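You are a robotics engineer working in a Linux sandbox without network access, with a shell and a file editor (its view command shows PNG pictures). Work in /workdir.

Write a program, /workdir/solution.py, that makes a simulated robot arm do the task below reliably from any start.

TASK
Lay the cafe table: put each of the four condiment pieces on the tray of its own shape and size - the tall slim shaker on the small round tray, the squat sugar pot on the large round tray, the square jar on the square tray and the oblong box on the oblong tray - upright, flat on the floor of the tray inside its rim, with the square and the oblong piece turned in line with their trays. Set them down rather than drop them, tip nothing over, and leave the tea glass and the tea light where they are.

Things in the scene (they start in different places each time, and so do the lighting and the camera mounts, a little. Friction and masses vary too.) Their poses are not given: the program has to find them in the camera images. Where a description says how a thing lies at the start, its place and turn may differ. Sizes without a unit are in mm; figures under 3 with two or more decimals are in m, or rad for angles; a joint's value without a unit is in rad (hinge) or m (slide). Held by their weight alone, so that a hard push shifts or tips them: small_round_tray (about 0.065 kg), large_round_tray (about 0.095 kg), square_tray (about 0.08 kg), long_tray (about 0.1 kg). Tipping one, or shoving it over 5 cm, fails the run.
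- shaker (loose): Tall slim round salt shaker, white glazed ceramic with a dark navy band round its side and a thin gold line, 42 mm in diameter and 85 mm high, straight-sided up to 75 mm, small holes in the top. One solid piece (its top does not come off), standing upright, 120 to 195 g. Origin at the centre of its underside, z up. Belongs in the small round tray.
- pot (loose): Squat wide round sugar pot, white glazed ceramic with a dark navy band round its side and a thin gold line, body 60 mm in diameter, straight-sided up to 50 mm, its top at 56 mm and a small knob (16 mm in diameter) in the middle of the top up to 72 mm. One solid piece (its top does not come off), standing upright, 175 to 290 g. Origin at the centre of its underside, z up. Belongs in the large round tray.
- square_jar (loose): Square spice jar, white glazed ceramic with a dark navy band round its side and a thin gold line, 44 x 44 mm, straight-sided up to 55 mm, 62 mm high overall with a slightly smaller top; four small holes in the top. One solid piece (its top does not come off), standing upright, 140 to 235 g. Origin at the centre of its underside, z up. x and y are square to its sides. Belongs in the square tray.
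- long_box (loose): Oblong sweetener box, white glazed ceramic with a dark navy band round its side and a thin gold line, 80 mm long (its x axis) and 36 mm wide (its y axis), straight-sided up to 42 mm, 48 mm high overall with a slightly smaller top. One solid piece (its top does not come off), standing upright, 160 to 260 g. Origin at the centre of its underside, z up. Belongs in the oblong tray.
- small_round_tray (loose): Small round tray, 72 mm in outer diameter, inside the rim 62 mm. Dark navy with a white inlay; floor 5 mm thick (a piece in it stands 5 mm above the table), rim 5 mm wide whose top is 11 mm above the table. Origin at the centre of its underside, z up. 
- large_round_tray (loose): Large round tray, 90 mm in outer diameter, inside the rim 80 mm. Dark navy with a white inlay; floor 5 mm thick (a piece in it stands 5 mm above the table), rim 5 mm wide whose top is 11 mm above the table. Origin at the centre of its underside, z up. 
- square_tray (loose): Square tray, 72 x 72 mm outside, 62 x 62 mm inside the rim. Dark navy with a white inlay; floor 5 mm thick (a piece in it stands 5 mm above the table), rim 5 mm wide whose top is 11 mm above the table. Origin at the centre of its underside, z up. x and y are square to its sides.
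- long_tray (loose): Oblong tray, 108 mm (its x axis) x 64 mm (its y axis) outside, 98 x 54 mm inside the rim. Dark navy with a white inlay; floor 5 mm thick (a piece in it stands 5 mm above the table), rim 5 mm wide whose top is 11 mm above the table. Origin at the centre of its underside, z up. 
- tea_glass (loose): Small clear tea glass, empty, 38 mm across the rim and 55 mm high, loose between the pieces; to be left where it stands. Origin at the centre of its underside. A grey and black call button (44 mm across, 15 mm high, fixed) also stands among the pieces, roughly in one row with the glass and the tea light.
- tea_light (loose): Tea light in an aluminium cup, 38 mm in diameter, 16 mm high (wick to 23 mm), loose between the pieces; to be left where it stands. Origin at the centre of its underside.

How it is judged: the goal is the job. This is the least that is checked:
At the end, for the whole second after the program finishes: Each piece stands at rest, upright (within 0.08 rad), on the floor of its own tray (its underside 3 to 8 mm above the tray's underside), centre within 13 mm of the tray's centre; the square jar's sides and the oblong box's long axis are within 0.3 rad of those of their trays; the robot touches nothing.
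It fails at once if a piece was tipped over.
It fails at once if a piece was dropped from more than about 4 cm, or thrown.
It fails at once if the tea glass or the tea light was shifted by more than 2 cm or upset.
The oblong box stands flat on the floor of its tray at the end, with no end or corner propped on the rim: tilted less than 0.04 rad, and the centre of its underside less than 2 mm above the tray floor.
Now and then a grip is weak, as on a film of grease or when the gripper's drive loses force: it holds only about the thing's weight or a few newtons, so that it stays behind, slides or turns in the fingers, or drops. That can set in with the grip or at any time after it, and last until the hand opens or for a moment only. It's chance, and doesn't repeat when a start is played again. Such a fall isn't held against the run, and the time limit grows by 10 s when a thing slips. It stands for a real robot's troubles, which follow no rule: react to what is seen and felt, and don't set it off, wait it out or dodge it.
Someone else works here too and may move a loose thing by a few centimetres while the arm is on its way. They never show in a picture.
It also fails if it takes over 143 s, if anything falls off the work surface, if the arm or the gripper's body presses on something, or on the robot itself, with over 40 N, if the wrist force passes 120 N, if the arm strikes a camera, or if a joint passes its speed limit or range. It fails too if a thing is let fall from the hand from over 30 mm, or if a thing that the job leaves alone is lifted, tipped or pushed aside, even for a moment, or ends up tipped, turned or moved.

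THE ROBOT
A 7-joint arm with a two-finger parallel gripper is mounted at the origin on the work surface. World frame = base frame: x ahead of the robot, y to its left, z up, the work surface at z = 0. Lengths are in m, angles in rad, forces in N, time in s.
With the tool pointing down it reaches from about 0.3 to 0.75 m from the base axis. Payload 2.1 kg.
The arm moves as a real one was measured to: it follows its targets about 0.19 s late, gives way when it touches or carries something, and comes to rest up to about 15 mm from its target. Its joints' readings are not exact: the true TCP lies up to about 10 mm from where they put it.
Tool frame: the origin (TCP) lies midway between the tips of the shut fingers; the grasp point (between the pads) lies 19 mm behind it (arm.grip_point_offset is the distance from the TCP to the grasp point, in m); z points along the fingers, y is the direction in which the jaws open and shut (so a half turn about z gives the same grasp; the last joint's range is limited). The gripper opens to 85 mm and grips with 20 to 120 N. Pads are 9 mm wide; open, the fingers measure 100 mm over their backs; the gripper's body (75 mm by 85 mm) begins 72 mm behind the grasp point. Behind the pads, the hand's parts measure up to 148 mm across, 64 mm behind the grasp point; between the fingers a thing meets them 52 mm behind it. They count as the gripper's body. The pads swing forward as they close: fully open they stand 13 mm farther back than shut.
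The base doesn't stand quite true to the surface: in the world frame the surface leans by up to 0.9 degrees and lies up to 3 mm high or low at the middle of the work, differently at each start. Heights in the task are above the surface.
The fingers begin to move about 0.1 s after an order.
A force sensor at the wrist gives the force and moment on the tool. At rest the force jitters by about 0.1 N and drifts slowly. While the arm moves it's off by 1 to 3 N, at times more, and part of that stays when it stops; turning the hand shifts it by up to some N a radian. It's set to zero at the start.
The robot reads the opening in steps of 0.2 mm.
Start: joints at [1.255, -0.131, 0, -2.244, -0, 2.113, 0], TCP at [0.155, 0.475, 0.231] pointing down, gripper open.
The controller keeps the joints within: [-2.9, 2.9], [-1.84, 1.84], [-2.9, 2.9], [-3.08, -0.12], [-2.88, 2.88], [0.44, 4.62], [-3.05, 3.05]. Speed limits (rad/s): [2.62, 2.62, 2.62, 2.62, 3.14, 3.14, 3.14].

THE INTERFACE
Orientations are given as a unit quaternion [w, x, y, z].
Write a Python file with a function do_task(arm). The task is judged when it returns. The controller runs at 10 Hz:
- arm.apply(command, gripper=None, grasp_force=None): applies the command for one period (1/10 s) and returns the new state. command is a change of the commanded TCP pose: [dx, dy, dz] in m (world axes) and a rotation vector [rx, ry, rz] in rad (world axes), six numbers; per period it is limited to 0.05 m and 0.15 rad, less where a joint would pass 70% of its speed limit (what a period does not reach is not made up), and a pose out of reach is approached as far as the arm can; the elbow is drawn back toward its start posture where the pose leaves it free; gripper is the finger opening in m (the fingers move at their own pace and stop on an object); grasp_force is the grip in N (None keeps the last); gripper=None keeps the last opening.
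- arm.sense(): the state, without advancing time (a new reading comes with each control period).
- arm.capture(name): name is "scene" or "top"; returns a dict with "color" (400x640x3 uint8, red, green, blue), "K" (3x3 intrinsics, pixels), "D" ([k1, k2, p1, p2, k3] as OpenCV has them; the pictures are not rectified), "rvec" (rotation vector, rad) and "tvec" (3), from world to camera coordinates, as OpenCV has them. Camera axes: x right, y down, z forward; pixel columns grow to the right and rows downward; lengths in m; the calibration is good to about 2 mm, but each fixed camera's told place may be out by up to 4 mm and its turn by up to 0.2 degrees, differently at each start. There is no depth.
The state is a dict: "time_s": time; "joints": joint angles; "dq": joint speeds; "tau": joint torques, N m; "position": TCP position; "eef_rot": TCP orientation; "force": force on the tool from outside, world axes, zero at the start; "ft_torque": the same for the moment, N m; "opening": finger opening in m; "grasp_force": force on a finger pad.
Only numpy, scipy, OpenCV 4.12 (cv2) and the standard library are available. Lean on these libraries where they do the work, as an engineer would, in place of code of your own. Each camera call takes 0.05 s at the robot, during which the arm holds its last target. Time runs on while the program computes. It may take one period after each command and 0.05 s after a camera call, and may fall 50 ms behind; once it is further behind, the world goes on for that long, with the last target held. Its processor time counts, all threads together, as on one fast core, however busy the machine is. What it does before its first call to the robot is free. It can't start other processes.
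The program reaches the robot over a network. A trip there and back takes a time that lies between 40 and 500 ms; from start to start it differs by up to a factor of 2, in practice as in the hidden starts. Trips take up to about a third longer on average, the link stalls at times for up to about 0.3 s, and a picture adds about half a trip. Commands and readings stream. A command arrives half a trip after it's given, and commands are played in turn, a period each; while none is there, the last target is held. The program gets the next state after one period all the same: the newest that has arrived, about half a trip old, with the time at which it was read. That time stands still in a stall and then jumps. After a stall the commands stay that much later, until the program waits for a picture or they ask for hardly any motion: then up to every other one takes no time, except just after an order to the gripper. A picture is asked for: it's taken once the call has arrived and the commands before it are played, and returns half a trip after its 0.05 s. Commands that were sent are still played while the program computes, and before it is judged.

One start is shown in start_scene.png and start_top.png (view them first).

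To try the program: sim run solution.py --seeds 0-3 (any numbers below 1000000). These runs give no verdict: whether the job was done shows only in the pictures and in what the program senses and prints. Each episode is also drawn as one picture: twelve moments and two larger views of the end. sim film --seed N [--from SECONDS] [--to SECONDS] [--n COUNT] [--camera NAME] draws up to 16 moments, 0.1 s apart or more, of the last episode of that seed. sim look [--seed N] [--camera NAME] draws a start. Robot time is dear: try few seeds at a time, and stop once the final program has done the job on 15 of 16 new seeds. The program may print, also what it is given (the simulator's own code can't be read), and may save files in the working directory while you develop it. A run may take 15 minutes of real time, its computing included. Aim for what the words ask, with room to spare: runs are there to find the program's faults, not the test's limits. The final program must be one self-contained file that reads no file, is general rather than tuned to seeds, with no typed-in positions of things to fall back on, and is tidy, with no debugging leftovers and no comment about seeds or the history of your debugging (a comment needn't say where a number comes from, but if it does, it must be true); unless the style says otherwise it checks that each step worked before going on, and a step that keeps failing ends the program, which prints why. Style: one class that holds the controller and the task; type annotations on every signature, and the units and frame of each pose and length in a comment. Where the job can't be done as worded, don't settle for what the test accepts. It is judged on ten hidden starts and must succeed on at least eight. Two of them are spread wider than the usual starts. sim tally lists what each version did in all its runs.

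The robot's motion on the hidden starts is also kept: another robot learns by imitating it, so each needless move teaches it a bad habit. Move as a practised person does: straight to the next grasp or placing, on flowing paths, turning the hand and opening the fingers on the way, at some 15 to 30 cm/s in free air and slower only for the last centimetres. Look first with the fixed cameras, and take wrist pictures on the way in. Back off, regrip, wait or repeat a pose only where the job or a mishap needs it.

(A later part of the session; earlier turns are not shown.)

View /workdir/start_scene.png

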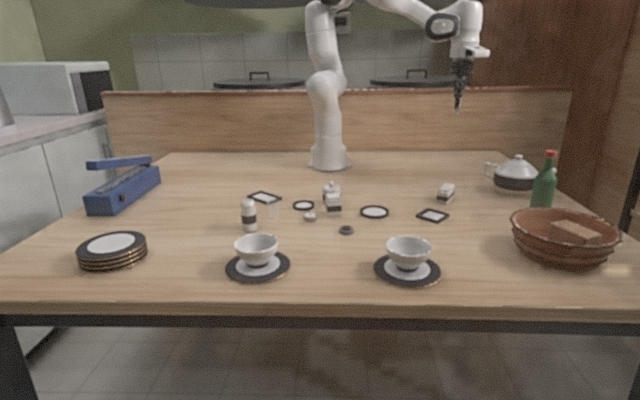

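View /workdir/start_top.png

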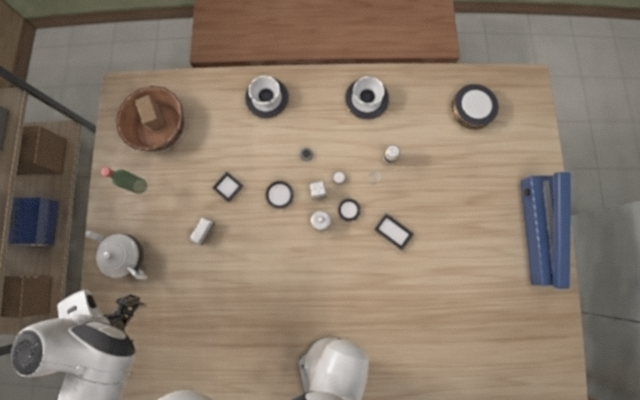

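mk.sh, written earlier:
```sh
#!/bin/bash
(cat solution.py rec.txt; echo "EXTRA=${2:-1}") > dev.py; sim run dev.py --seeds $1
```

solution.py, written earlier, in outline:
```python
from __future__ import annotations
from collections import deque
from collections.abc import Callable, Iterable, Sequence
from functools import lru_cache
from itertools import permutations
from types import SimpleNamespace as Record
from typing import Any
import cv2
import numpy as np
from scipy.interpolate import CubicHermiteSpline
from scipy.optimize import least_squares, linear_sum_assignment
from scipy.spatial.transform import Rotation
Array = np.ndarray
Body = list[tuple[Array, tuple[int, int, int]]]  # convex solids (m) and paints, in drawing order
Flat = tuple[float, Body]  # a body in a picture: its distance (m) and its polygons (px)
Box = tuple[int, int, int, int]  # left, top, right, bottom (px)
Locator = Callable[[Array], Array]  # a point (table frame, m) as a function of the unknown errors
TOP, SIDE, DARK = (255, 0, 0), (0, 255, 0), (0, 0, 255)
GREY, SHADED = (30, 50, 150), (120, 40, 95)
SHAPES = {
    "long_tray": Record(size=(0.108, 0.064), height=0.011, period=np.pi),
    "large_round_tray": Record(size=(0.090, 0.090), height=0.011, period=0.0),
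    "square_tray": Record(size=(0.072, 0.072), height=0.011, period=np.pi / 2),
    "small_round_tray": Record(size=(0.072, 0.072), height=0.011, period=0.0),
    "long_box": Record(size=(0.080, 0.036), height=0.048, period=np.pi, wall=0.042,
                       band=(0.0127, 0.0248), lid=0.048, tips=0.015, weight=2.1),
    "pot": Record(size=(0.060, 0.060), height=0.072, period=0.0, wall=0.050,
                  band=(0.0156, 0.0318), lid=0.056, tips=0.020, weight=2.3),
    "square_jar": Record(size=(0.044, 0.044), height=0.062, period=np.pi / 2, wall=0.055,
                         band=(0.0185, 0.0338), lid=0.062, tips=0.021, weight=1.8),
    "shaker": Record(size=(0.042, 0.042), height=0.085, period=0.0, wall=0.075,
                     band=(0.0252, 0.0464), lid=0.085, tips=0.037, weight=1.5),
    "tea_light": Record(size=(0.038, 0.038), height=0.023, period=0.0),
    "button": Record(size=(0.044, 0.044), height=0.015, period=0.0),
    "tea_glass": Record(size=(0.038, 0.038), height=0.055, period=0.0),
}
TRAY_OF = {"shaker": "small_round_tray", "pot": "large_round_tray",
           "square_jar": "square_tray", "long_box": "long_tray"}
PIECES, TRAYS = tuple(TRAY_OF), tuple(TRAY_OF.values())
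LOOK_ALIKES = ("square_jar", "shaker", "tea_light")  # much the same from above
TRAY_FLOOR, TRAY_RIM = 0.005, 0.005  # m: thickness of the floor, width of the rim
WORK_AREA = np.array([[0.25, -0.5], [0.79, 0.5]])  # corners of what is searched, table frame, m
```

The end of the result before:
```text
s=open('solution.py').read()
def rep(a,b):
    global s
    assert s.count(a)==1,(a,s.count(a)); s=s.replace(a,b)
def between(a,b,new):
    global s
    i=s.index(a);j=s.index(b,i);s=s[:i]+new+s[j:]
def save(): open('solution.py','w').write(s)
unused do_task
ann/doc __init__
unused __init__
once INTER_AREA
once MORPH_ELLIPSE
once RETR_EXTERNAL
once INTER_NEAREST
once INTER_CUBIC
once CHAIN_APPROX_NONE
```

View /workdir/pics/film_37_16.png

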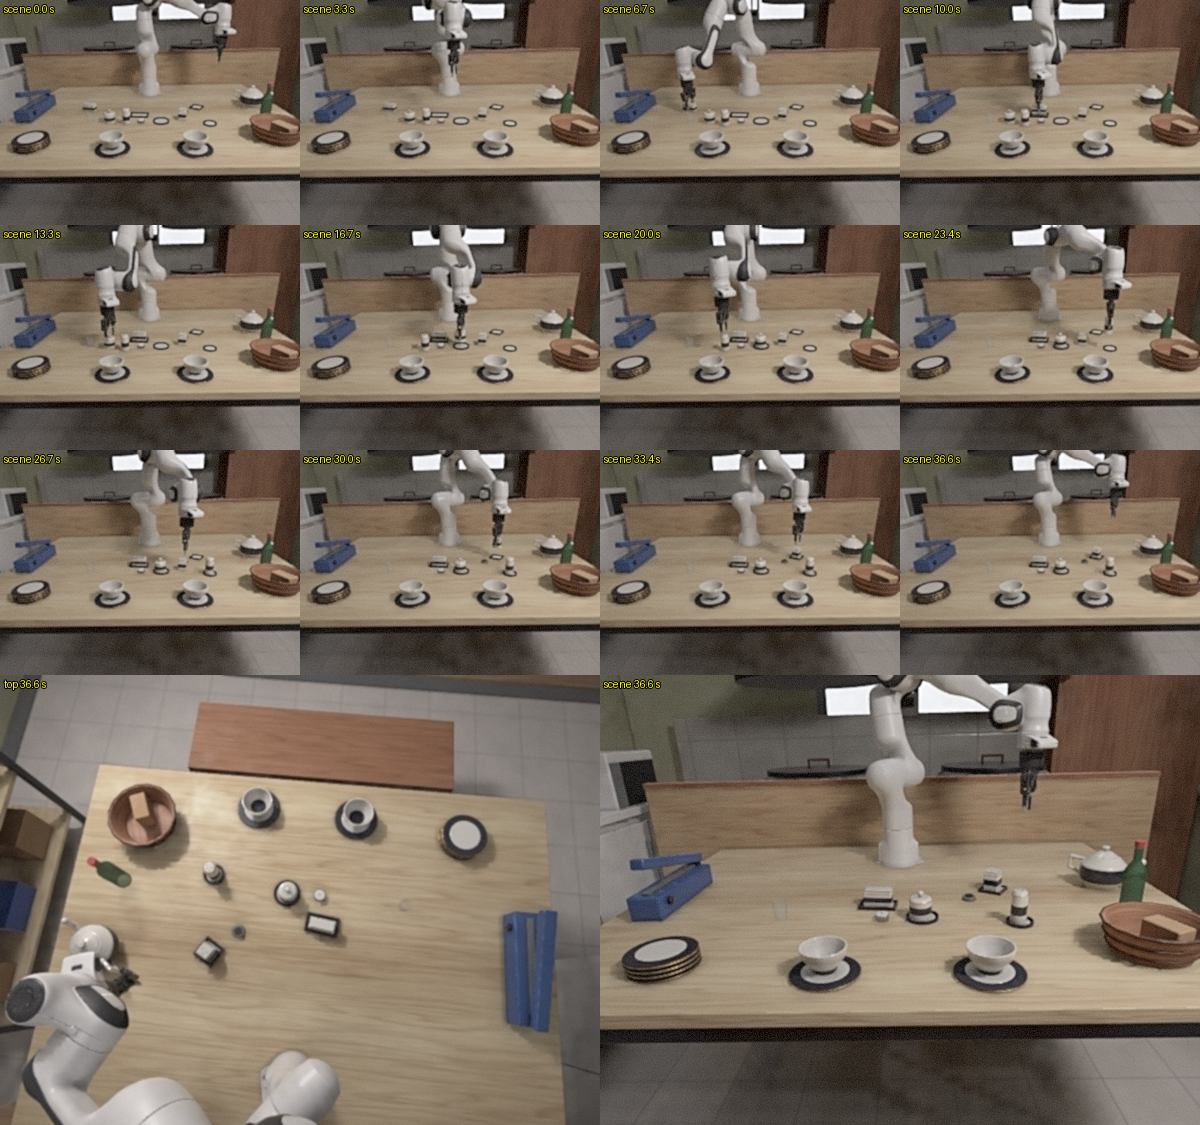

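```bash
cd /workdir && md5sum solution.py && sim run solution.py --seeds 100-103
```

```text
40e79f9d28648a7dea6091398c154967  solution.py
seed 100: ran (37.58 s, 0.88 s of it while the program computed)
  peaks (forces smoothed over 0.04 s; joint_speed as a share of its limit): {'wrist_N': 8.55, 'joint_speed': 0.42}
  printed:
    all four pieces stand on their trays
seed 101: ran (33.52 s, 0.56 s of it while the program computed)
  peaks (forces smoothed over 0.04 s; joint_speed as a share of its limit): {'wrist_N': 9.74, 'joint_speed': 0.35}
  printed:
    all four pieces stand on their trays
seed 102: ran (37.86 s, 1.02 s of it while the program computed)
  peaks (forces smoothed over 0.04 s; joint_speed as a share of its limit): {'wrist_N': 11.55, 'joint_speed': 0.31}; upsets: ['shaker was moved 26 mm at 2.9 s']
  printed:
    the shaker has been moved
    all four pieces stand on their trays
seed 103: ran (34.75 s, 0.9 s of it while the program computed)
  peaks (forces smoothed over 0.04 s; joint_speed as a share of its limit): {'wrist_N': 9.68, 'joint_speed': 0.32}; upsets: ['shaker was moved 18 mm at 3.7 s']
  printed:
    all four pieces stand on their trays
seed 100 drawn, picture: /workdir/pics/film_44_100.png
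seed 101 drawn, picture: /workdir/pics/film_44_101.png
seed 102 drawn, picture: /workdir/pics/film_44_102.png
seed 103 drawn, picture: /workdir/pics/film_44_103.png
4 run
```

```bash
cd /workdir && cat > ends.py <<'EOF'
import sys,cv2,numpy as np
rows=[]
for f in sys.argv[1:]:
    im=cv2.imread(f); b=im[675:]
    t=cv2.resize(b[130:350,120:480],None,fx=2,fy=2,interpolation=cv2.INTER_CUBIC)
    s=cv2.resize(b[160:307,740:1100],(1078,440),interpolation=cv2.INTER_CUBIC)
    r=np.hstack([t,s]); cv2.putText(r,f[-7:-4],(5,25),0,0.9,(0,255,255),2); rows.append(r)
cv2.imwrite('a.png',np.vstack(rows))
EOF
python ends.py pics/film_44_10[0-3].png
```

View /workdir/a.png

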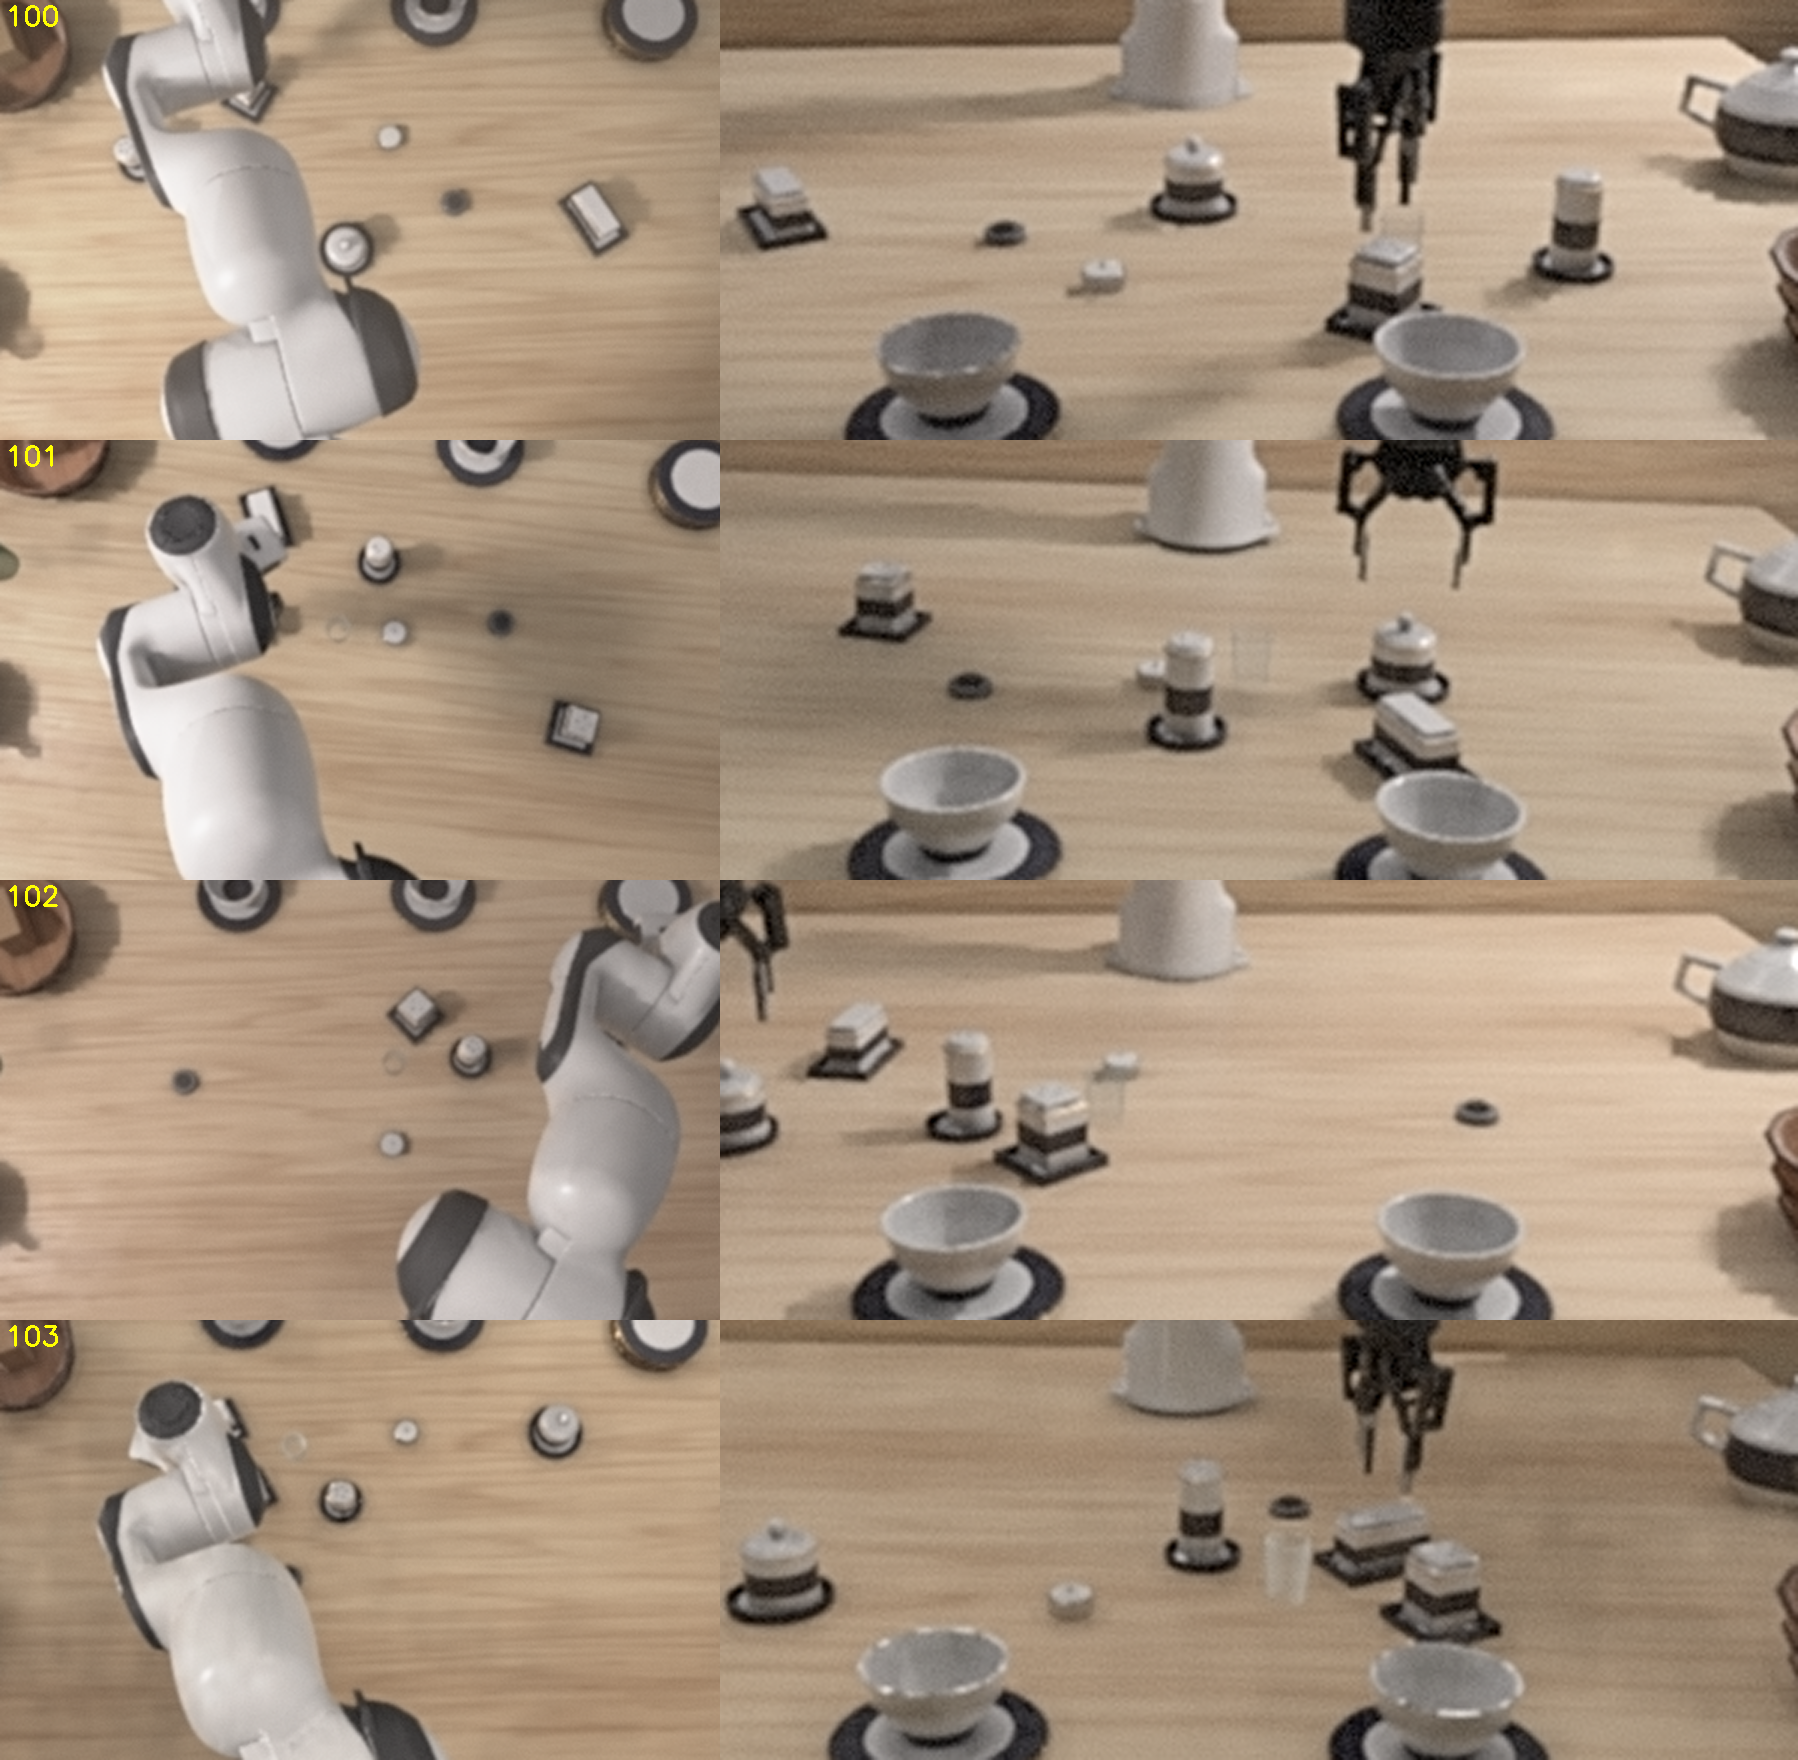

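```bash
cd /workdir && sim run solution.py --seeds 104-107 | tee o.txt; sed -i 's/b\[160:307,740:1100\]/b[160:320,710:1102]/' ends.py; python ends.py $(grep -o '/workdir/pics/[^ ]*png' o.txt)
```

View /workdir/a.png

```text
seed 104: ran (32.51 s, 1.08 s of it while the program computed)
  peaks (forces smoothed over 0.04 s; joint_speed as a share of its limit): {'wrist_N': 9.81, 'joint_speed': 0.43}
  printed:
    all four pieces stand on their trays
seed 105: ran (41.95 s, 1.52 s of it while the program computed)
  peaks (forces smoothed over 0.04 s; joint_speed as a share of its limit): {'wrist_N': 11.42, 'joint_speed': 0.4}; upsets: ['shaker was moved 29 mm at 7.5 s']
  printed:
    all four pieces stand on their trays
seed 106: ran (32.49 s, 1.02 s of it while the program computed)
  peaks (forces smoothed over 0.04 s; joint_speed as a share of its limit): {'wrist_N': 9.49, 'joint_speed': 0.44}
  printed:
    all four pieces stand on their trays
seed 107: ran (34.38 s, 0.96 s of it while the program computed)
  peaks (forces smoothed over 0.04 s; joint_speed as a share of its limit): {'wrist_N': 8.05, 'joint_speed': 0.4}
  printed:
    all four pieces stand on their trays
seed 104 drawn, picture: /workdir/pics/film_48_104.png
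seed 105 drawn, picture: /workdir/pics/film_48_105.png
seed 106 drawn, picture: /workdir/pics/film_48_106.png
seed 107 drawn, picture: /workdir/pics/film_48_107.png
4 run
```

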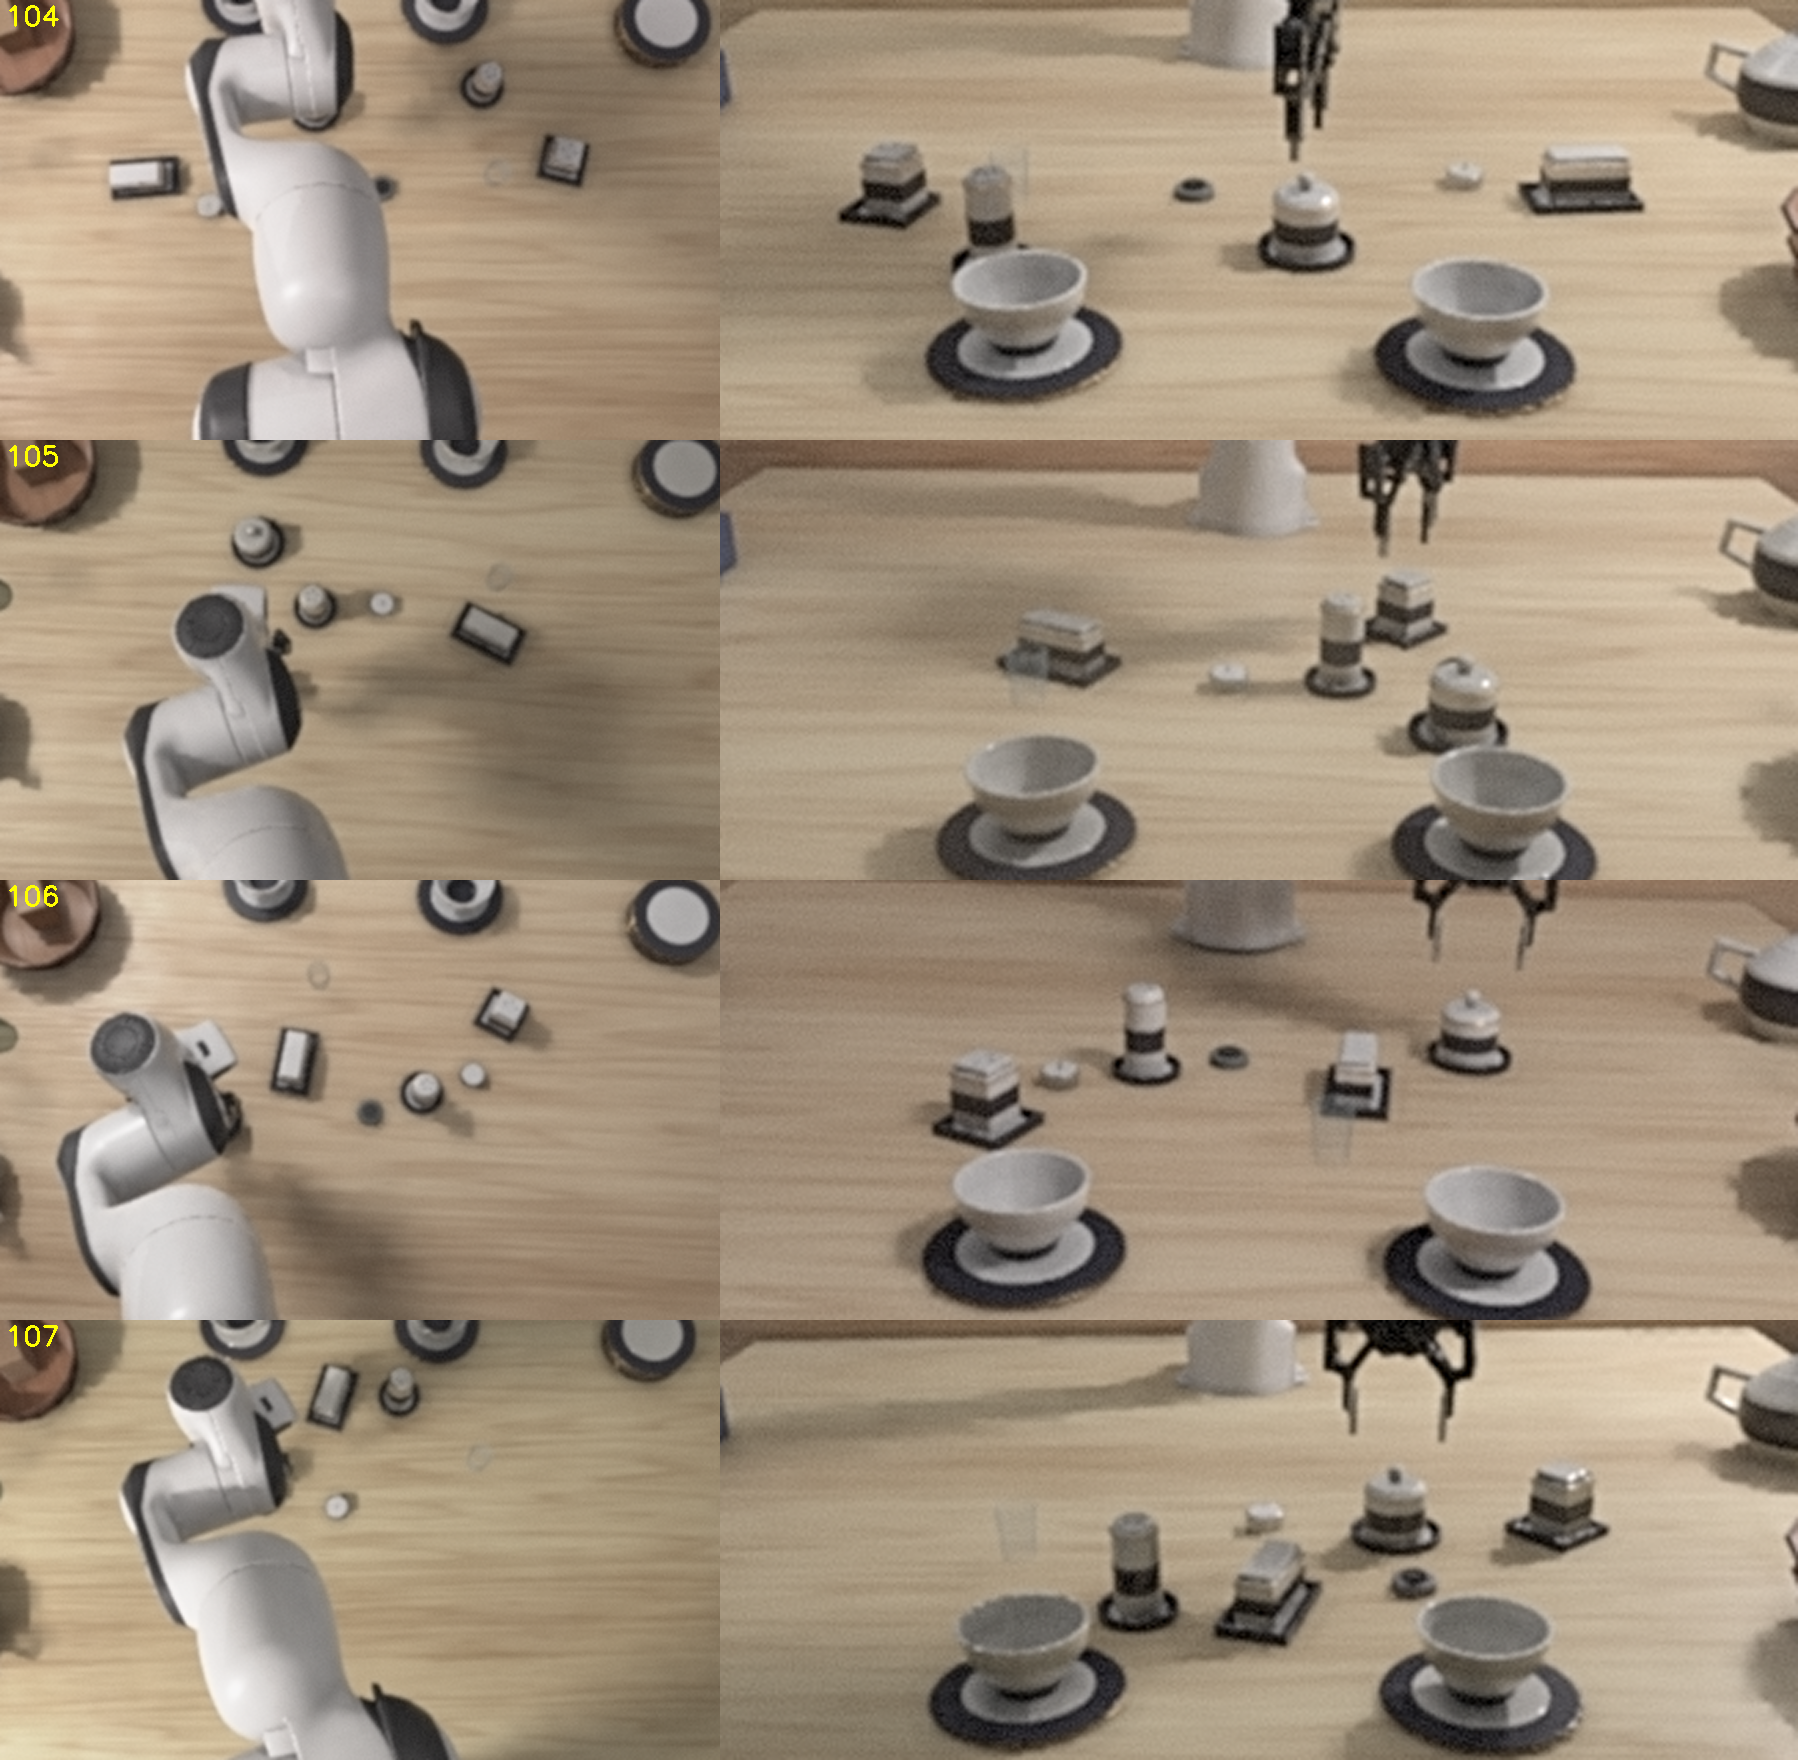

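```bash
cd /workdir && sim film --seed 105 --from 0 --to 42 --n 16
```

View /workdir/pics/film_48_105.png

```text
picture: /workdir/pics/part_0_105.png
```

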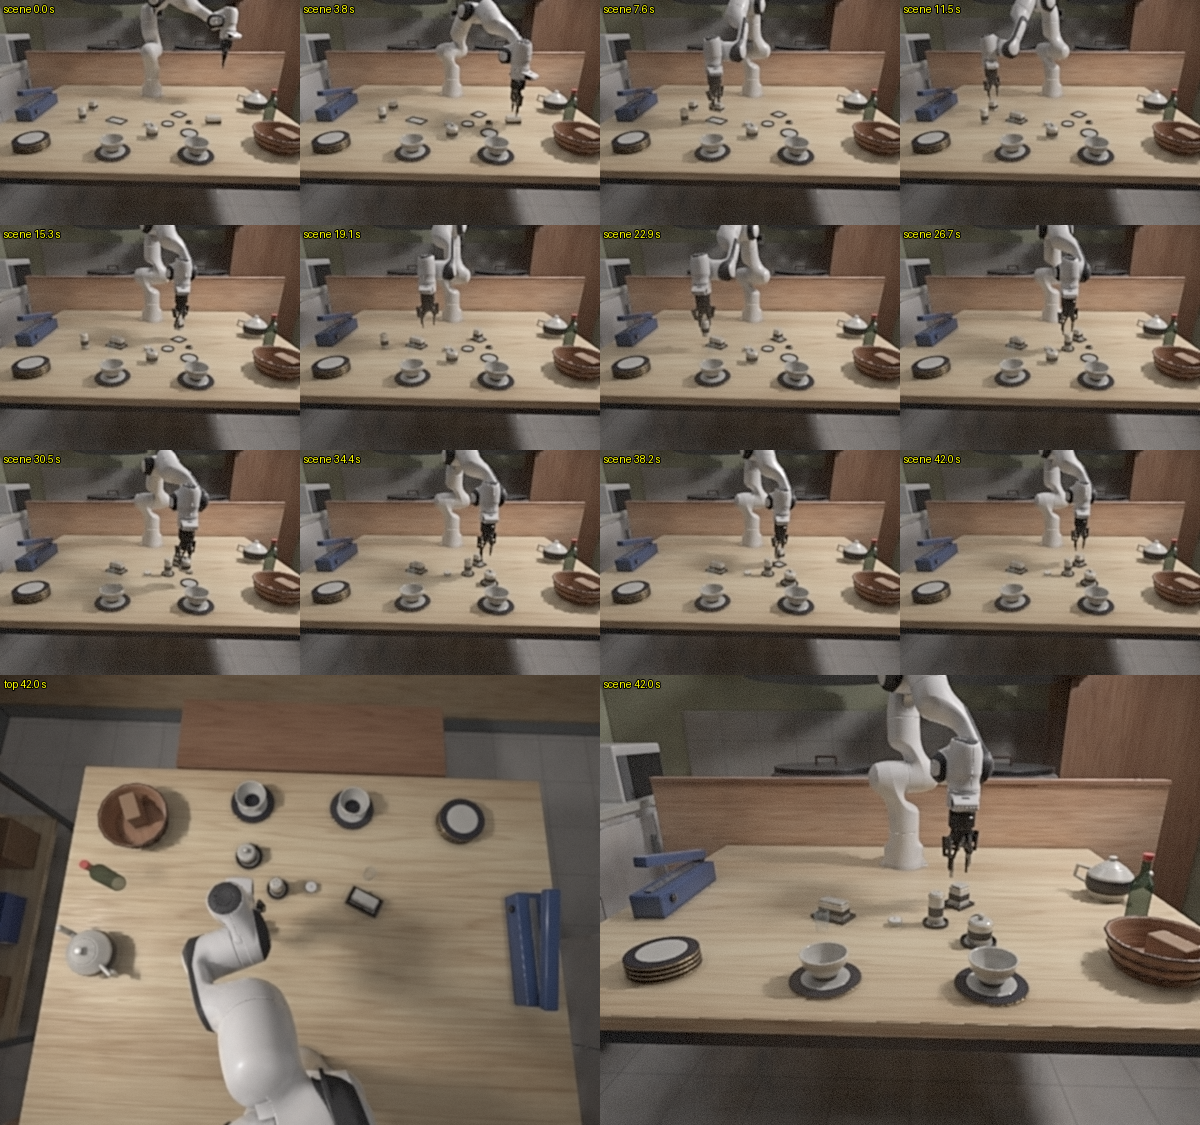

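```bash
cd /workdir && sim film --seed 105 --from 16 --to 36 --n 4 --camera top; sim film --seed 105 --from 32.5 --to 38 --n 4; cp pics/part_*105.png /tmp/ 2>/dev/null; ./mk.sh 105 0; cat show.py
```

```text
picture: /workdir/pics/part_1_105.png
picture: /workdir/pics/part_2_105.png
seed 105: ran (42.5 s, 1.37 s of it while the program computed)
  peaks (forces smoothed over 0.04 s; joint_speed as a share of its limit): {'wrist_N': 11.02, 'joint_speed': 0.4}; upsets: ['shaker was moved 29 mm at 7.3 s']
  printed:
    8.8 touch long_box True [-0.5  0.1 -0.7  0.3] along 0.9 drop -0.6
    16.9 touch square_jar True [-0.4 -1.  -1.4 -1. ] along -1.1 drop 1.9
    26.0 touch shaker True [-0.1 -0.2  0.7 -3.2] along 0.2 drop -1.3
    32.6 touch pot True [-1.3  1.5 -0.6 -0.5] along -1.7 drop -0.1
    39.7 touch square_jar True [ 0.3 -0.1 -0.7 -1.4] along 0.8 drop 1.5
    41.1 all four pieces stand on their trays
    data/run_22236_2644.pkl
seed 105 drawn, picture: /workdir/pics/film_49_105.png
1 run
import pickle,sys,numpy as np,solution as S
np.set_printoptions(linewidth=220,suppress=True,precision=1)
log=pickle.load(open(sys.argv[1],'rb'));a,b=map(float,sys.argv[2:4]);t=0
for e in log:
    if e[0] in('sense','apply'): t=e[1]['time_s']
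    if not a<=t<=b: continue
    if e[0]=='apply':
        s=e[1];print(f"{t:.2f}",e[4]*[1e3,1e3,1e3,57.3],s['position']*1e3,'F',s['force'],f"op {s['opening']*1e3:.1f}/{e[3]['gripper']*1e3:.0f} gf {s['grasp_force']:.1f}")
    elif e[0]=='capture': print('  cap',e[1],{k[:2]+k[-5:]:(v*[1e3,1e3,1e3,57.3]).round().astype(int).tolist() for k,v in e[4].items() if k in S.PIECES+S.TRAYS})
    elif e[0]=='learn': print('  learn',e[1],np.array2string(e[2],precision=2),np.array2string(e[3],precision=2))
    elif e[0]=='print': print(e)
```

```bash
cd /workdir && python show.py data/run_22236_2644.pkl 0 45 | grep -E "cap|print|learn"; python - <<'EOF'
import pickle,cv2,numpy as np
log=pickle.load(open('data/run_22236_2644.pkl','rb'))
caps=[e for e in log if e[0]=='capture']
import solution as S
ims=[]
for i,e in enumerate(caps):
    p=e[2]; px=cv2.projectPoints(np.array([[*caps[2][4]['square_tray'][:2],0.02]]),p['rvec'],p['tvec'],p['K'],p['D'])[0].ravel().astype(int)
    c=p['color'][px[1]-30:px[1]+30,px[0]-30:px[0]+30,::-1]; c=cv2.resize(c,None,fx=5,fy=5,interpolation=cv2.INTER_CUBIC); cv2.putText(c,str(i),(5,25),0,.9,(0,255,255),2); ims.append(c)
while len(ims)%6: ims.append(ims[0]*0)
cv2.imwrite('a.png',np.vstack([np.hstack(ims[i:i+6]) for i in range(0,len(ims),6)]))
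EOF
```

View /workdir/a.png

```text
  cap top {}
  cap scene {}
  learn scene [-2.88 -3.29] [0.25 0.22]
  learn scene [0.04 0.41] [0.28 0.24]
  learn scene [-0.24 -0.27] [0.25 0.2 ]
  learn scene [-0.02  0.07] [0.26 0.21]
  cap scene {'sqe_jar': [353, -345, 0, 72], 'sq_tray': [415, 176, 0, 136], 'shhaker': [528, -357, 0, 92], 'lo_tray': [520, -175, 0, 64], 'log_box': [542, 346, 0, 94], 'sm_tray': [554, 105, 0, 92], 'la_tray': [662, 204, 0, 3], 'popot': [696, 26, 0, 45]}
  cap top {'sqe_jar': [353, -345, 0, 72], 'sq_tray': [415, 176, 0, 136], 'shhaker': [528, -357, 0, 92], 'lo_tray': [520, -175, 0, 64], 'log_box': [542, 346, 0, 94], 'sm_tray': [554, 105, 0, 92], 'la_tray': [662, 204, 0, 3], 'popot': [696, 26, 0, 45]}
  learn top [-0.62 -0.25] [0.48 0.48]
  learn scene [ 0.25 -0.69] [0.43 0.46]
  cap top {'sqe_jar': [353, -345, 0, 72], 'sq_tray': [415, 176, 0, 136], 'shhaker': [528, -357, 0, 92], 'lo_tray': [520, -175, 0, 64], 'sm_tray': [554, 105, 0, 92], 'la_tray': [662, 204, 0, 3], 'popot': [696, 26, 0, 45]}
  learn top [0.12 0.12] [0.46 0.46]
  cap scene {'sqe_jar': [353, -345, 0, 72], 'sq_tray': [415, 176, 0, 136], 'shhaker': [528, -357, 0, 92], 'lo_tray': [520, -175, 0, 64], 'sm_tray': [554, 105, 0, 92], 'la_tray': [662, 204, 0, 3], 'popot': [696, 26, 0, 45]}
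  learn scene [2.16 0.01] [0.42 0.45]
('print', 8.7583, ('touch', 'long_box', True, array([-0.5,  0.1, -0.7,  0.3]), 'along', np.float64(0.9), 'drop', np.float64(-0.6)))
  cap top {'sqe_jar': [353, -345, 0, 72], 'sq_tray': [415, 176, 0, 136], 'shhaker': [528, -357, 0, 92], 'lo_tray': [520, -175, 0, 64], 'sm_tray': [554, 105, 0, 92], 'la_tray': [662, 204, 0, 3], 'popot': [696, 26, 0, 45], 'log_box': [520, -175, 5, 64]}
  learn top [-1.12 -0.88] [0.46 0.46]
  cap scene {'sqe_jar': [353, -345, 0, 72], 'sq_tray': [415, 176, 0, 136], 'shhaker': [551, -340, 0, 92], 'lo_tray': [520, -175, 0, 64], 'sm_tray': [554, 105, 0, 92], 'la_tray': [662, 204, 0, 3], 'popot': [696, 26, 0, 45], 'log_box': [520, -175, 5, 64]}
  learn scene [ 0.2  -0.14] [0.37 0.42]
  cap top {'sq_tray': [415, 176, 0, 136], 'shhaker': [551, -340, 0, 92], 'lo_tray': [520, -175, 0, 64], 'sm_tray': [554, 105, 0, 92], 'la_tray': [662, 204, 0, 3], 'popot': [696, 26, 0, 45], 'log_box': [520, -175, 5, 64]}
  learn top [-0.75 -0.25] [0.48 0.48]
  cap scene {'sq_tray': [415, 176, 0, 136], 'shhaker': [551, -340, 0, 92], 'lo_tray': [520, -175, 0, 64], 'sm_tray': [554, 105, 0, 92], 'la_tray': [662, 204, 0, 3], 'popot': [696, 26, 0, 45], 'log_box': [520, -170, 5, 63]}
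  learn scene [ 0.18 -0.71] [0.39 0.42]
('print', 16.9, ('touch', 'square_jar', True, array([-0.4, -1. , -1.4, -1. ]), 'along', np.float64(-1.1), 'drop', np.float64(1.9)))
  cap top {'sq_tray': [415, 176, 0, 136], 'shhaker': [551, -340, 0, 92], 'lo_tray': [520, -175, 0, 64], 'sm_tray': [554, 105, 0, 92], 'la_tray': [662, 204, 0, 3], 'popot': [696, 26, 0, 45], 'log_box': [520, -170, 5, 63], 'sqe_jar': [415, 175, 5, 46]}
  learn top [-0.25 -0.62] [0.47 0.47]
  cap scene {'sq_tray': [415, 176, 0, 136], 'shhaker': [551, -340, 0, 92], 'lo_tray': [520, -175, 0, 64], 'sm_tray': [554, 105, 0, 92], 'la_tray': [662, 204, 0, 3], 'popot': [696, 26, 0, 45], 'log_box': [520, -170, 5, 63], 'sqe_jar': [415, 175, 5, 46]}
  learn scene [0.43 0.1 ] [0.43 0.44]
  cap top {'sq_tray': [415, 176, 0, 136], 'lo_tray': [520, -175, 0, 64], 'sm_tray': [554, 105, 0, 92], 'la_tray': [662, 204, 0, 3], 'popot': [696, 26, 0, 45], 'log_box': [520, -170, 5, 63], 'sqe_jar': [415, 175, 5, 46]}
  learn top [-0.38  0.62] [0.46 0.46]
  cap scene {'sq_tray': [415, 176, 0, 136], 'lo_tray': [520, -175, 0, 64], 'sm_tray': [554, 105, 0, 92], 'la_tray': [662, 204, 0, 3], 'popot': [696, 26, 0, 45], 'log_box': [520, -170, 5, 63], 'sqe_jar': [415, 175, 5, 46]}
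  learn scene [ 0.44 -0.48] [0.43 0.45]
('print', 26.025, ('touch', 'shaker', True, array([-0.1, -0.2,  0.7, -3.2]), 'along', np.float64(0.2), 'drop', np.float64(-1.3)))
  cap top {'sq_tray': [415, 176, 0, 136], 'lo_tray': [520, -175, 0, 64], 'sm_tray': [554, 105, 0, 92], 'la_tray': [662, 204, 0, 3], 'popot': [696, 26, 0, 45], 'log_box': [520, -170, 5, 63], 'sqe_jar': [415, 175, 5, 46], 'shhaker': [554, 104, 5, 47]}
  learn top [ 0.12 -0.38] [0.46 0.46]
  cap scene {'sq_tray': [415, 176, 0, 136], 'lo_tray': [520, -175, 0, 64], 'sm_tray': [554, 105, 0, 92], 'la_tray': [662, 204, 0, 3], 'popot': [696, 26, 0, 45], 'log_box': [520, -170, 5, 63], 'sqe_jar': [415, 175, 5, 46], 'shhaker': [554, 104, 5, 47]}
  learn scene [ 0.13 -0.24] [0.49 0.5 ]
  cap top {'sq_tray': [415, 176, 0, 136], 'lo_tray': [520, -175, 0, 64], 'sm_tray': [554, 105, 0, 92], 'la_tray': [662, 204, 0, 3], 'log_box': [520, -170, 5, 63], 'sqe_jar': [415, 175, 5, 46], 'shhaker': [554, 104, 5, 47]}
  learn top [0.25 0.  ] [0.43 0.43]
  cap scene {'sq_tray': [415, 176, 0, 136], 'lo_tray': [520, -175, 0, 64], 'sm_tray': [554, 105, 0, 92], 'la_tray': [662, 204, 0, 3], 'log_box': [520, -170, 5, 63], 'sqe_jar': [415, 175, 5, 46], 'shhaker': [554, 104, 5, 47]}
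  learn scene [ 0.1  -0.11] [0.47 0.5 ]
('print', 32.65, ('touch', 'pot', True, array([-1.3,  1.5, -0.6, -0.5]), 'along', np.float64(-1.7), 'drop', np.float64(-0.1)))
  cap top {'sq_tray': [415, 176, 0, 136], 'lo_tray': [520, -175, 0, 64], 'sm_tray': [554, 105, 0, 92], 'la_tray': [662, 204, 0, 3], 'log_box': [520, -170, 5, 63], 'sqe_jar': [415, 175, 5, 46], 'shhaker': [554, 104, 5, 47], 'popot': [661, 205, 5, 48]}
  learn top [0. 0.] [0.44 0.44]
  cap scene {'sq_tray': [415, 176, 0, 136], 'lo_tray': [520, -175, 0, 64], 'sm_tray': [554, 105, 0, 92], 'la_tray': [662, 204, 0, 3], 'log_box': [520, -170, 5, 63], 'sqe_jar': [415, 175, 5, 46], 'shhaker': [554, 104, 5, 47], 'popot': [661, 205, 5, 48]}
  cap scene {'sq_tray': [415, 176, 0, 136], 'lo_tray': [520, -175, 0, 64], 'sm_tray': [554, 105, 0, 92], 'la_tray': [662, 204, 0, 3], 'log_box': [520, -170, 5, 63], 'sqe_jar': [406, 173, 5, 44], 'shhaker': [554, 104, 5, 47], 'popot': [661, 205, 5, 48]}
  learn scene [-0.05 -0.46] [0.39 0.41]
  cap top {'sq_tray': [415, 176, 0, 136], 'lo_tray': [520, -175, 0, 64], 'sm_tray': [554, 105, 0, 92], 'la_tray': [662, 204, 0, 3], 'log_box': [520, -170, 5, 63], 'shhaker': [554, 104, 5, 47], 'popot': [661, 205, 5, 48]}
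  learn top [-0.12 -0.38] [0.48 0.48]
  cap scene {'sq_tray': [415, 176, 0, 136], 'lo_tray': [520, -175, 0, 64], 'sm_tray': [554, 105, 0, 92], 'la_tray': [662, 204, 0, 3], 'log_box': [520, -170, 5, 63], 'shhaker': [550, 105, 5, 47], 'popot': [660, 209, 5, 48]}
  learn scene [-0.04 -0.21] [0.39 0.41]
('print', 39.6833, ('touch', 'square_jar', True, array([ 0.3, -0.1, -0.7, -1.4]), 'along', np.float64(0.8), 'drop', np.float64(1.5)))
  cap top {'sq_tray': [415, 176, 0, 136], 'lo_tray': [520, -175, 0, 64], 'sm_tray': [554, 105, 0, 92], 'la_tray': [662, 204, 0, 3], 'log_box': [520, -170, 5, 63], 'shhaker': [550, 105, 5, 47], 'popot': [660, 209, 5, 48], 'sqe_jar': [416, 176, 5, 46]}
  learn top [-0.12 -0.12] [0.47 0.47]
  cap scene {'sq_tray': [415, 176, 0, 136], 'lo_tray': [520, -175, 0, 64], 'sm_tray': [554, 105, 0, 92], 'la_tray': [662, 204, 0, 3], 'log_box': [520, -170, 5, 63], 'shhaker': [550, 105, 5, 47], 'popot': [660, 209, 5, 48], 'sqe_jar': [416, 176, 5, 46]}
('print', 41.1333, ('all four pieces stand on their trays',))
```

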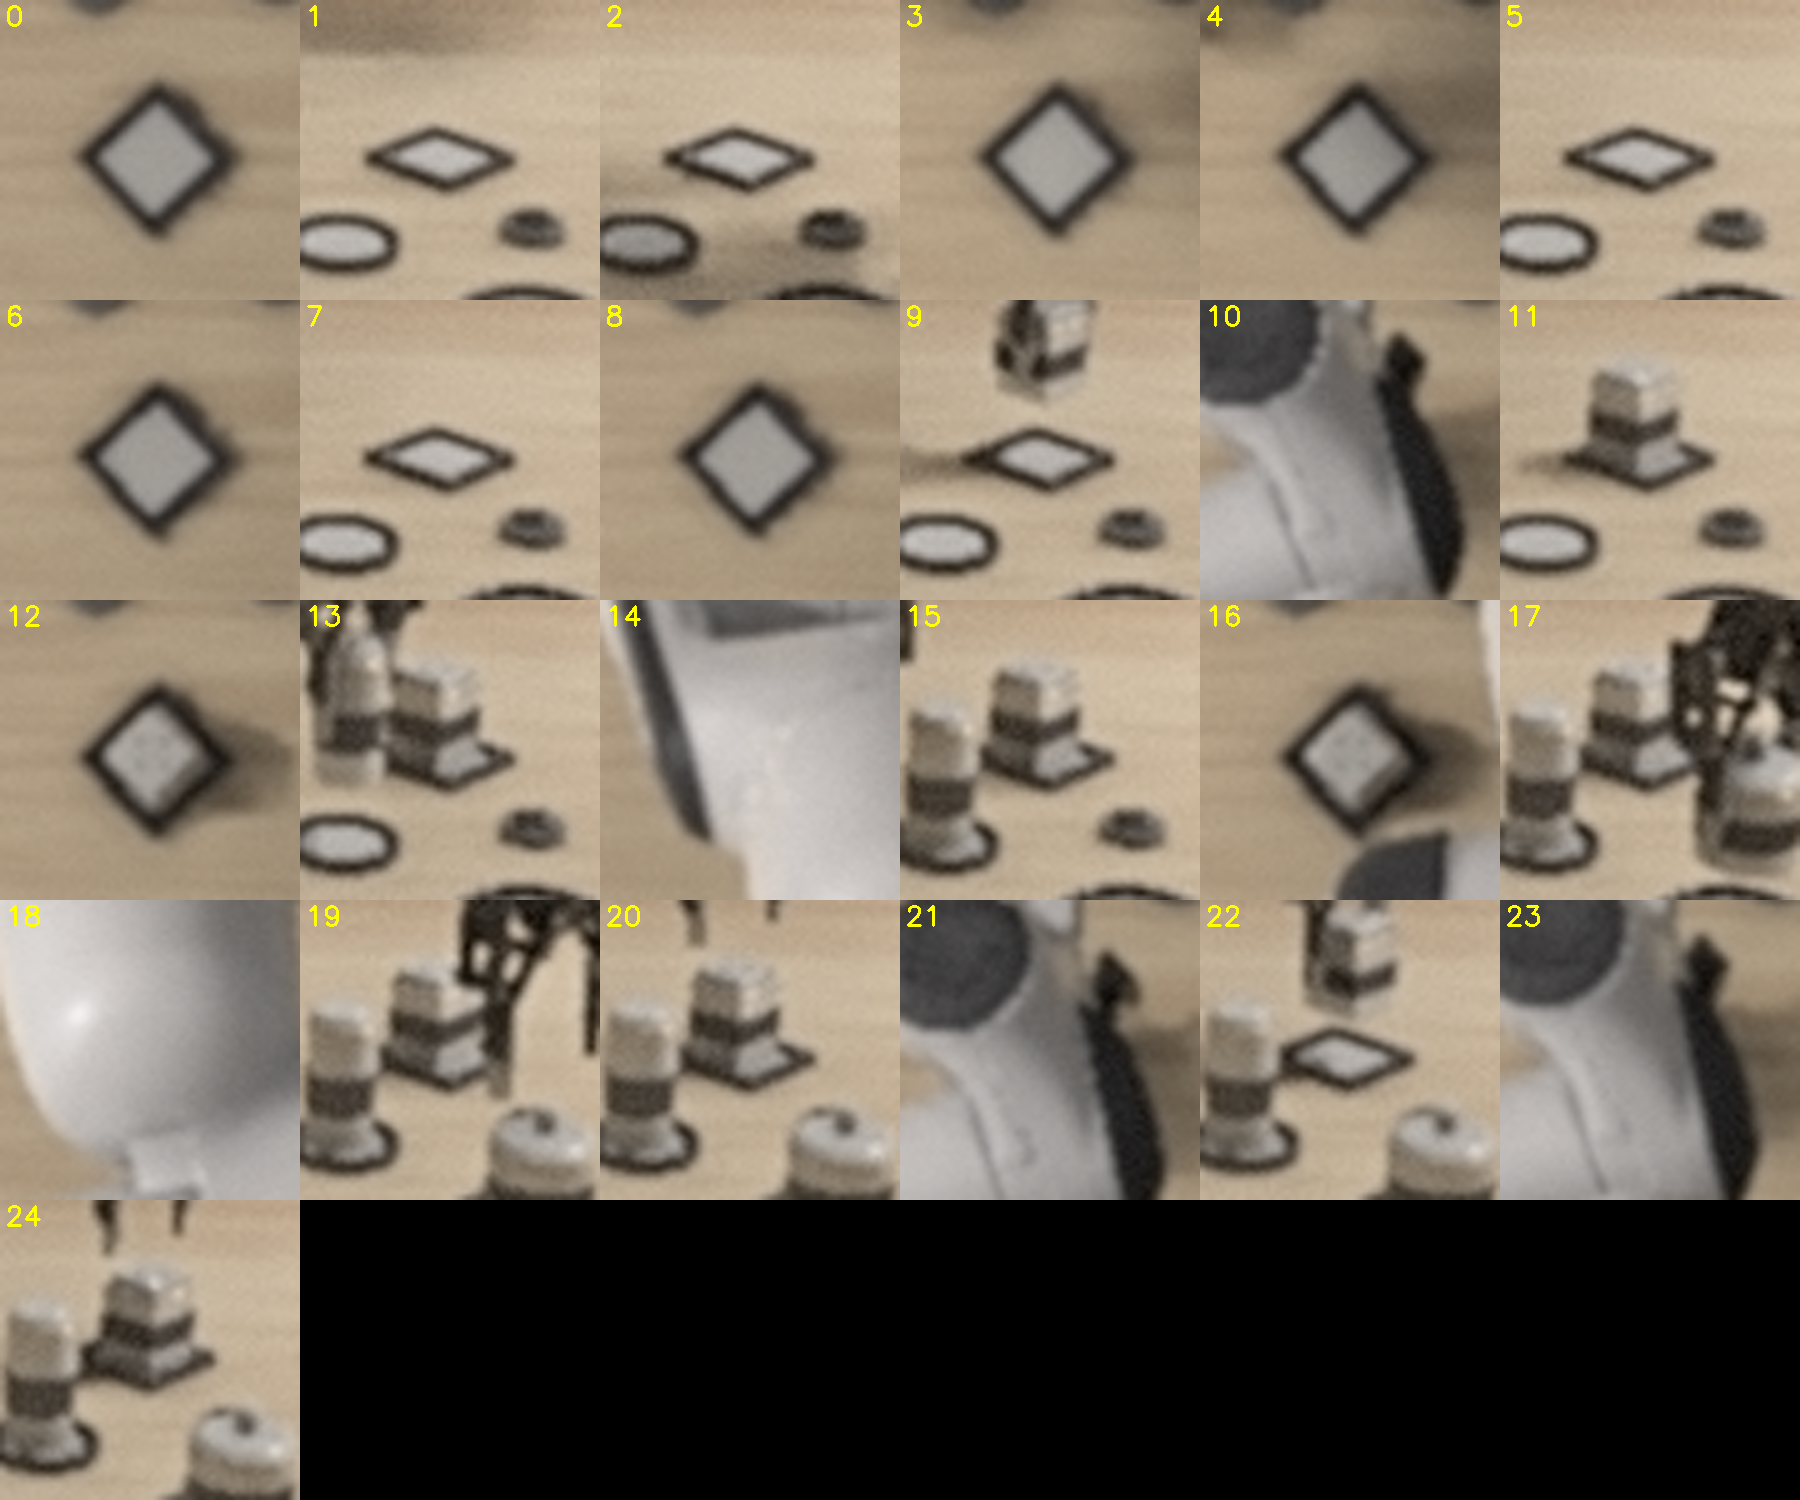

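```bash
cd /workdir && cat tt.py; ls data/run_*.pkl | wc -l; ls old | head -30
```

```text
from rp import *
from multiprocessing import Pool
import time
def one(f):
    T,V=load(f);O=[];rs=np.random.RandomState(0);log=[]
    for k,v in enumerate(V[:-1]):
        if v.name!='scene': continue
        w=at(T,v,V[-1].err);h=S.pose_of(T.links(v.joints)[7])
        n=S.TRAY_OF[v.load['name']] if v.load else min([p for p in S.PIECES if p in v.poses],key=lambda p:np.linalg.norm((v.poses[p]-h)[:2]))
        true=v.poses[n];oth=T.things(n)+T.gripper(w)+T.carried(w);a=S.agreement(w,[T.body(n,true)],oth);p,sd=T.fit_pose(w,n,true,oth)
        t=time.process_time()
        if T.load: T.inspect_load(w)
        m=T.track(w,n,True);t=time.process_time()-t;res=[]
        if m or T.lost: res.append('FALSE'+str(m))
        for j in range(6):
            w=at(T,v,V[-1].err);an=rs.rand()*6.28;d=rs.uniform(.015,.045);T.poses[n]=true+[d*np.cos(an),d*np.sin(an),0,rs.randn()*.2*(S.SHAPES[n].period>0)];k0=T.poses[n].copy()
            m=T.track(w,n,True);e=(T.poses[n]-true);ey=S.wrap(e[3],S.SHAPES[n].period)
            res.append('lost' if T.lost else 'MISSED%.0f'%(d*1e3) if not m else 'ok' if np.linalg.norm(e[:2])<.006 and abs(ey)<(.15 if n in S.TRAYS else .3) else 'OFF(%.0f,%.0f,%.2f)'%(*e[:2]*1e3,ey))
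        O.append((f[-8:-4],k,n,np.round(a,2),((p-true)[:2]*1e3).round(1),(sd*1e3).round(1),round(t,2),res))
    return O
if __name__=='__main__':
    R=sum(Pool(4).map(one,sorted(glob.glob(sys.argv[1]))),[])
    for r in R:
        if set(r[-1])!={'ok'} or r[3][0]<.6: print(*r)
    print(len(R),np.mean([r[4] for r in R],0),np.std([r[4] for r in R],0),np.mean([r[6] for r in R]))
13
run_20766_2677.pkl
run_20776_2670.pkl
run_20860_2579.pkl
run_20860_2616.pkl
run_20864_2634.pkl
run_20876_2590.pkl
run_20903_2416.pkl
run_20908_3018.pkl
run_21054_2723.pkl
run_21058_2894.pkl
run_21078_3001.pkl
run_21086_2525.pkl
run_21101_2605.pkl
run_21108_2959.pkl
```

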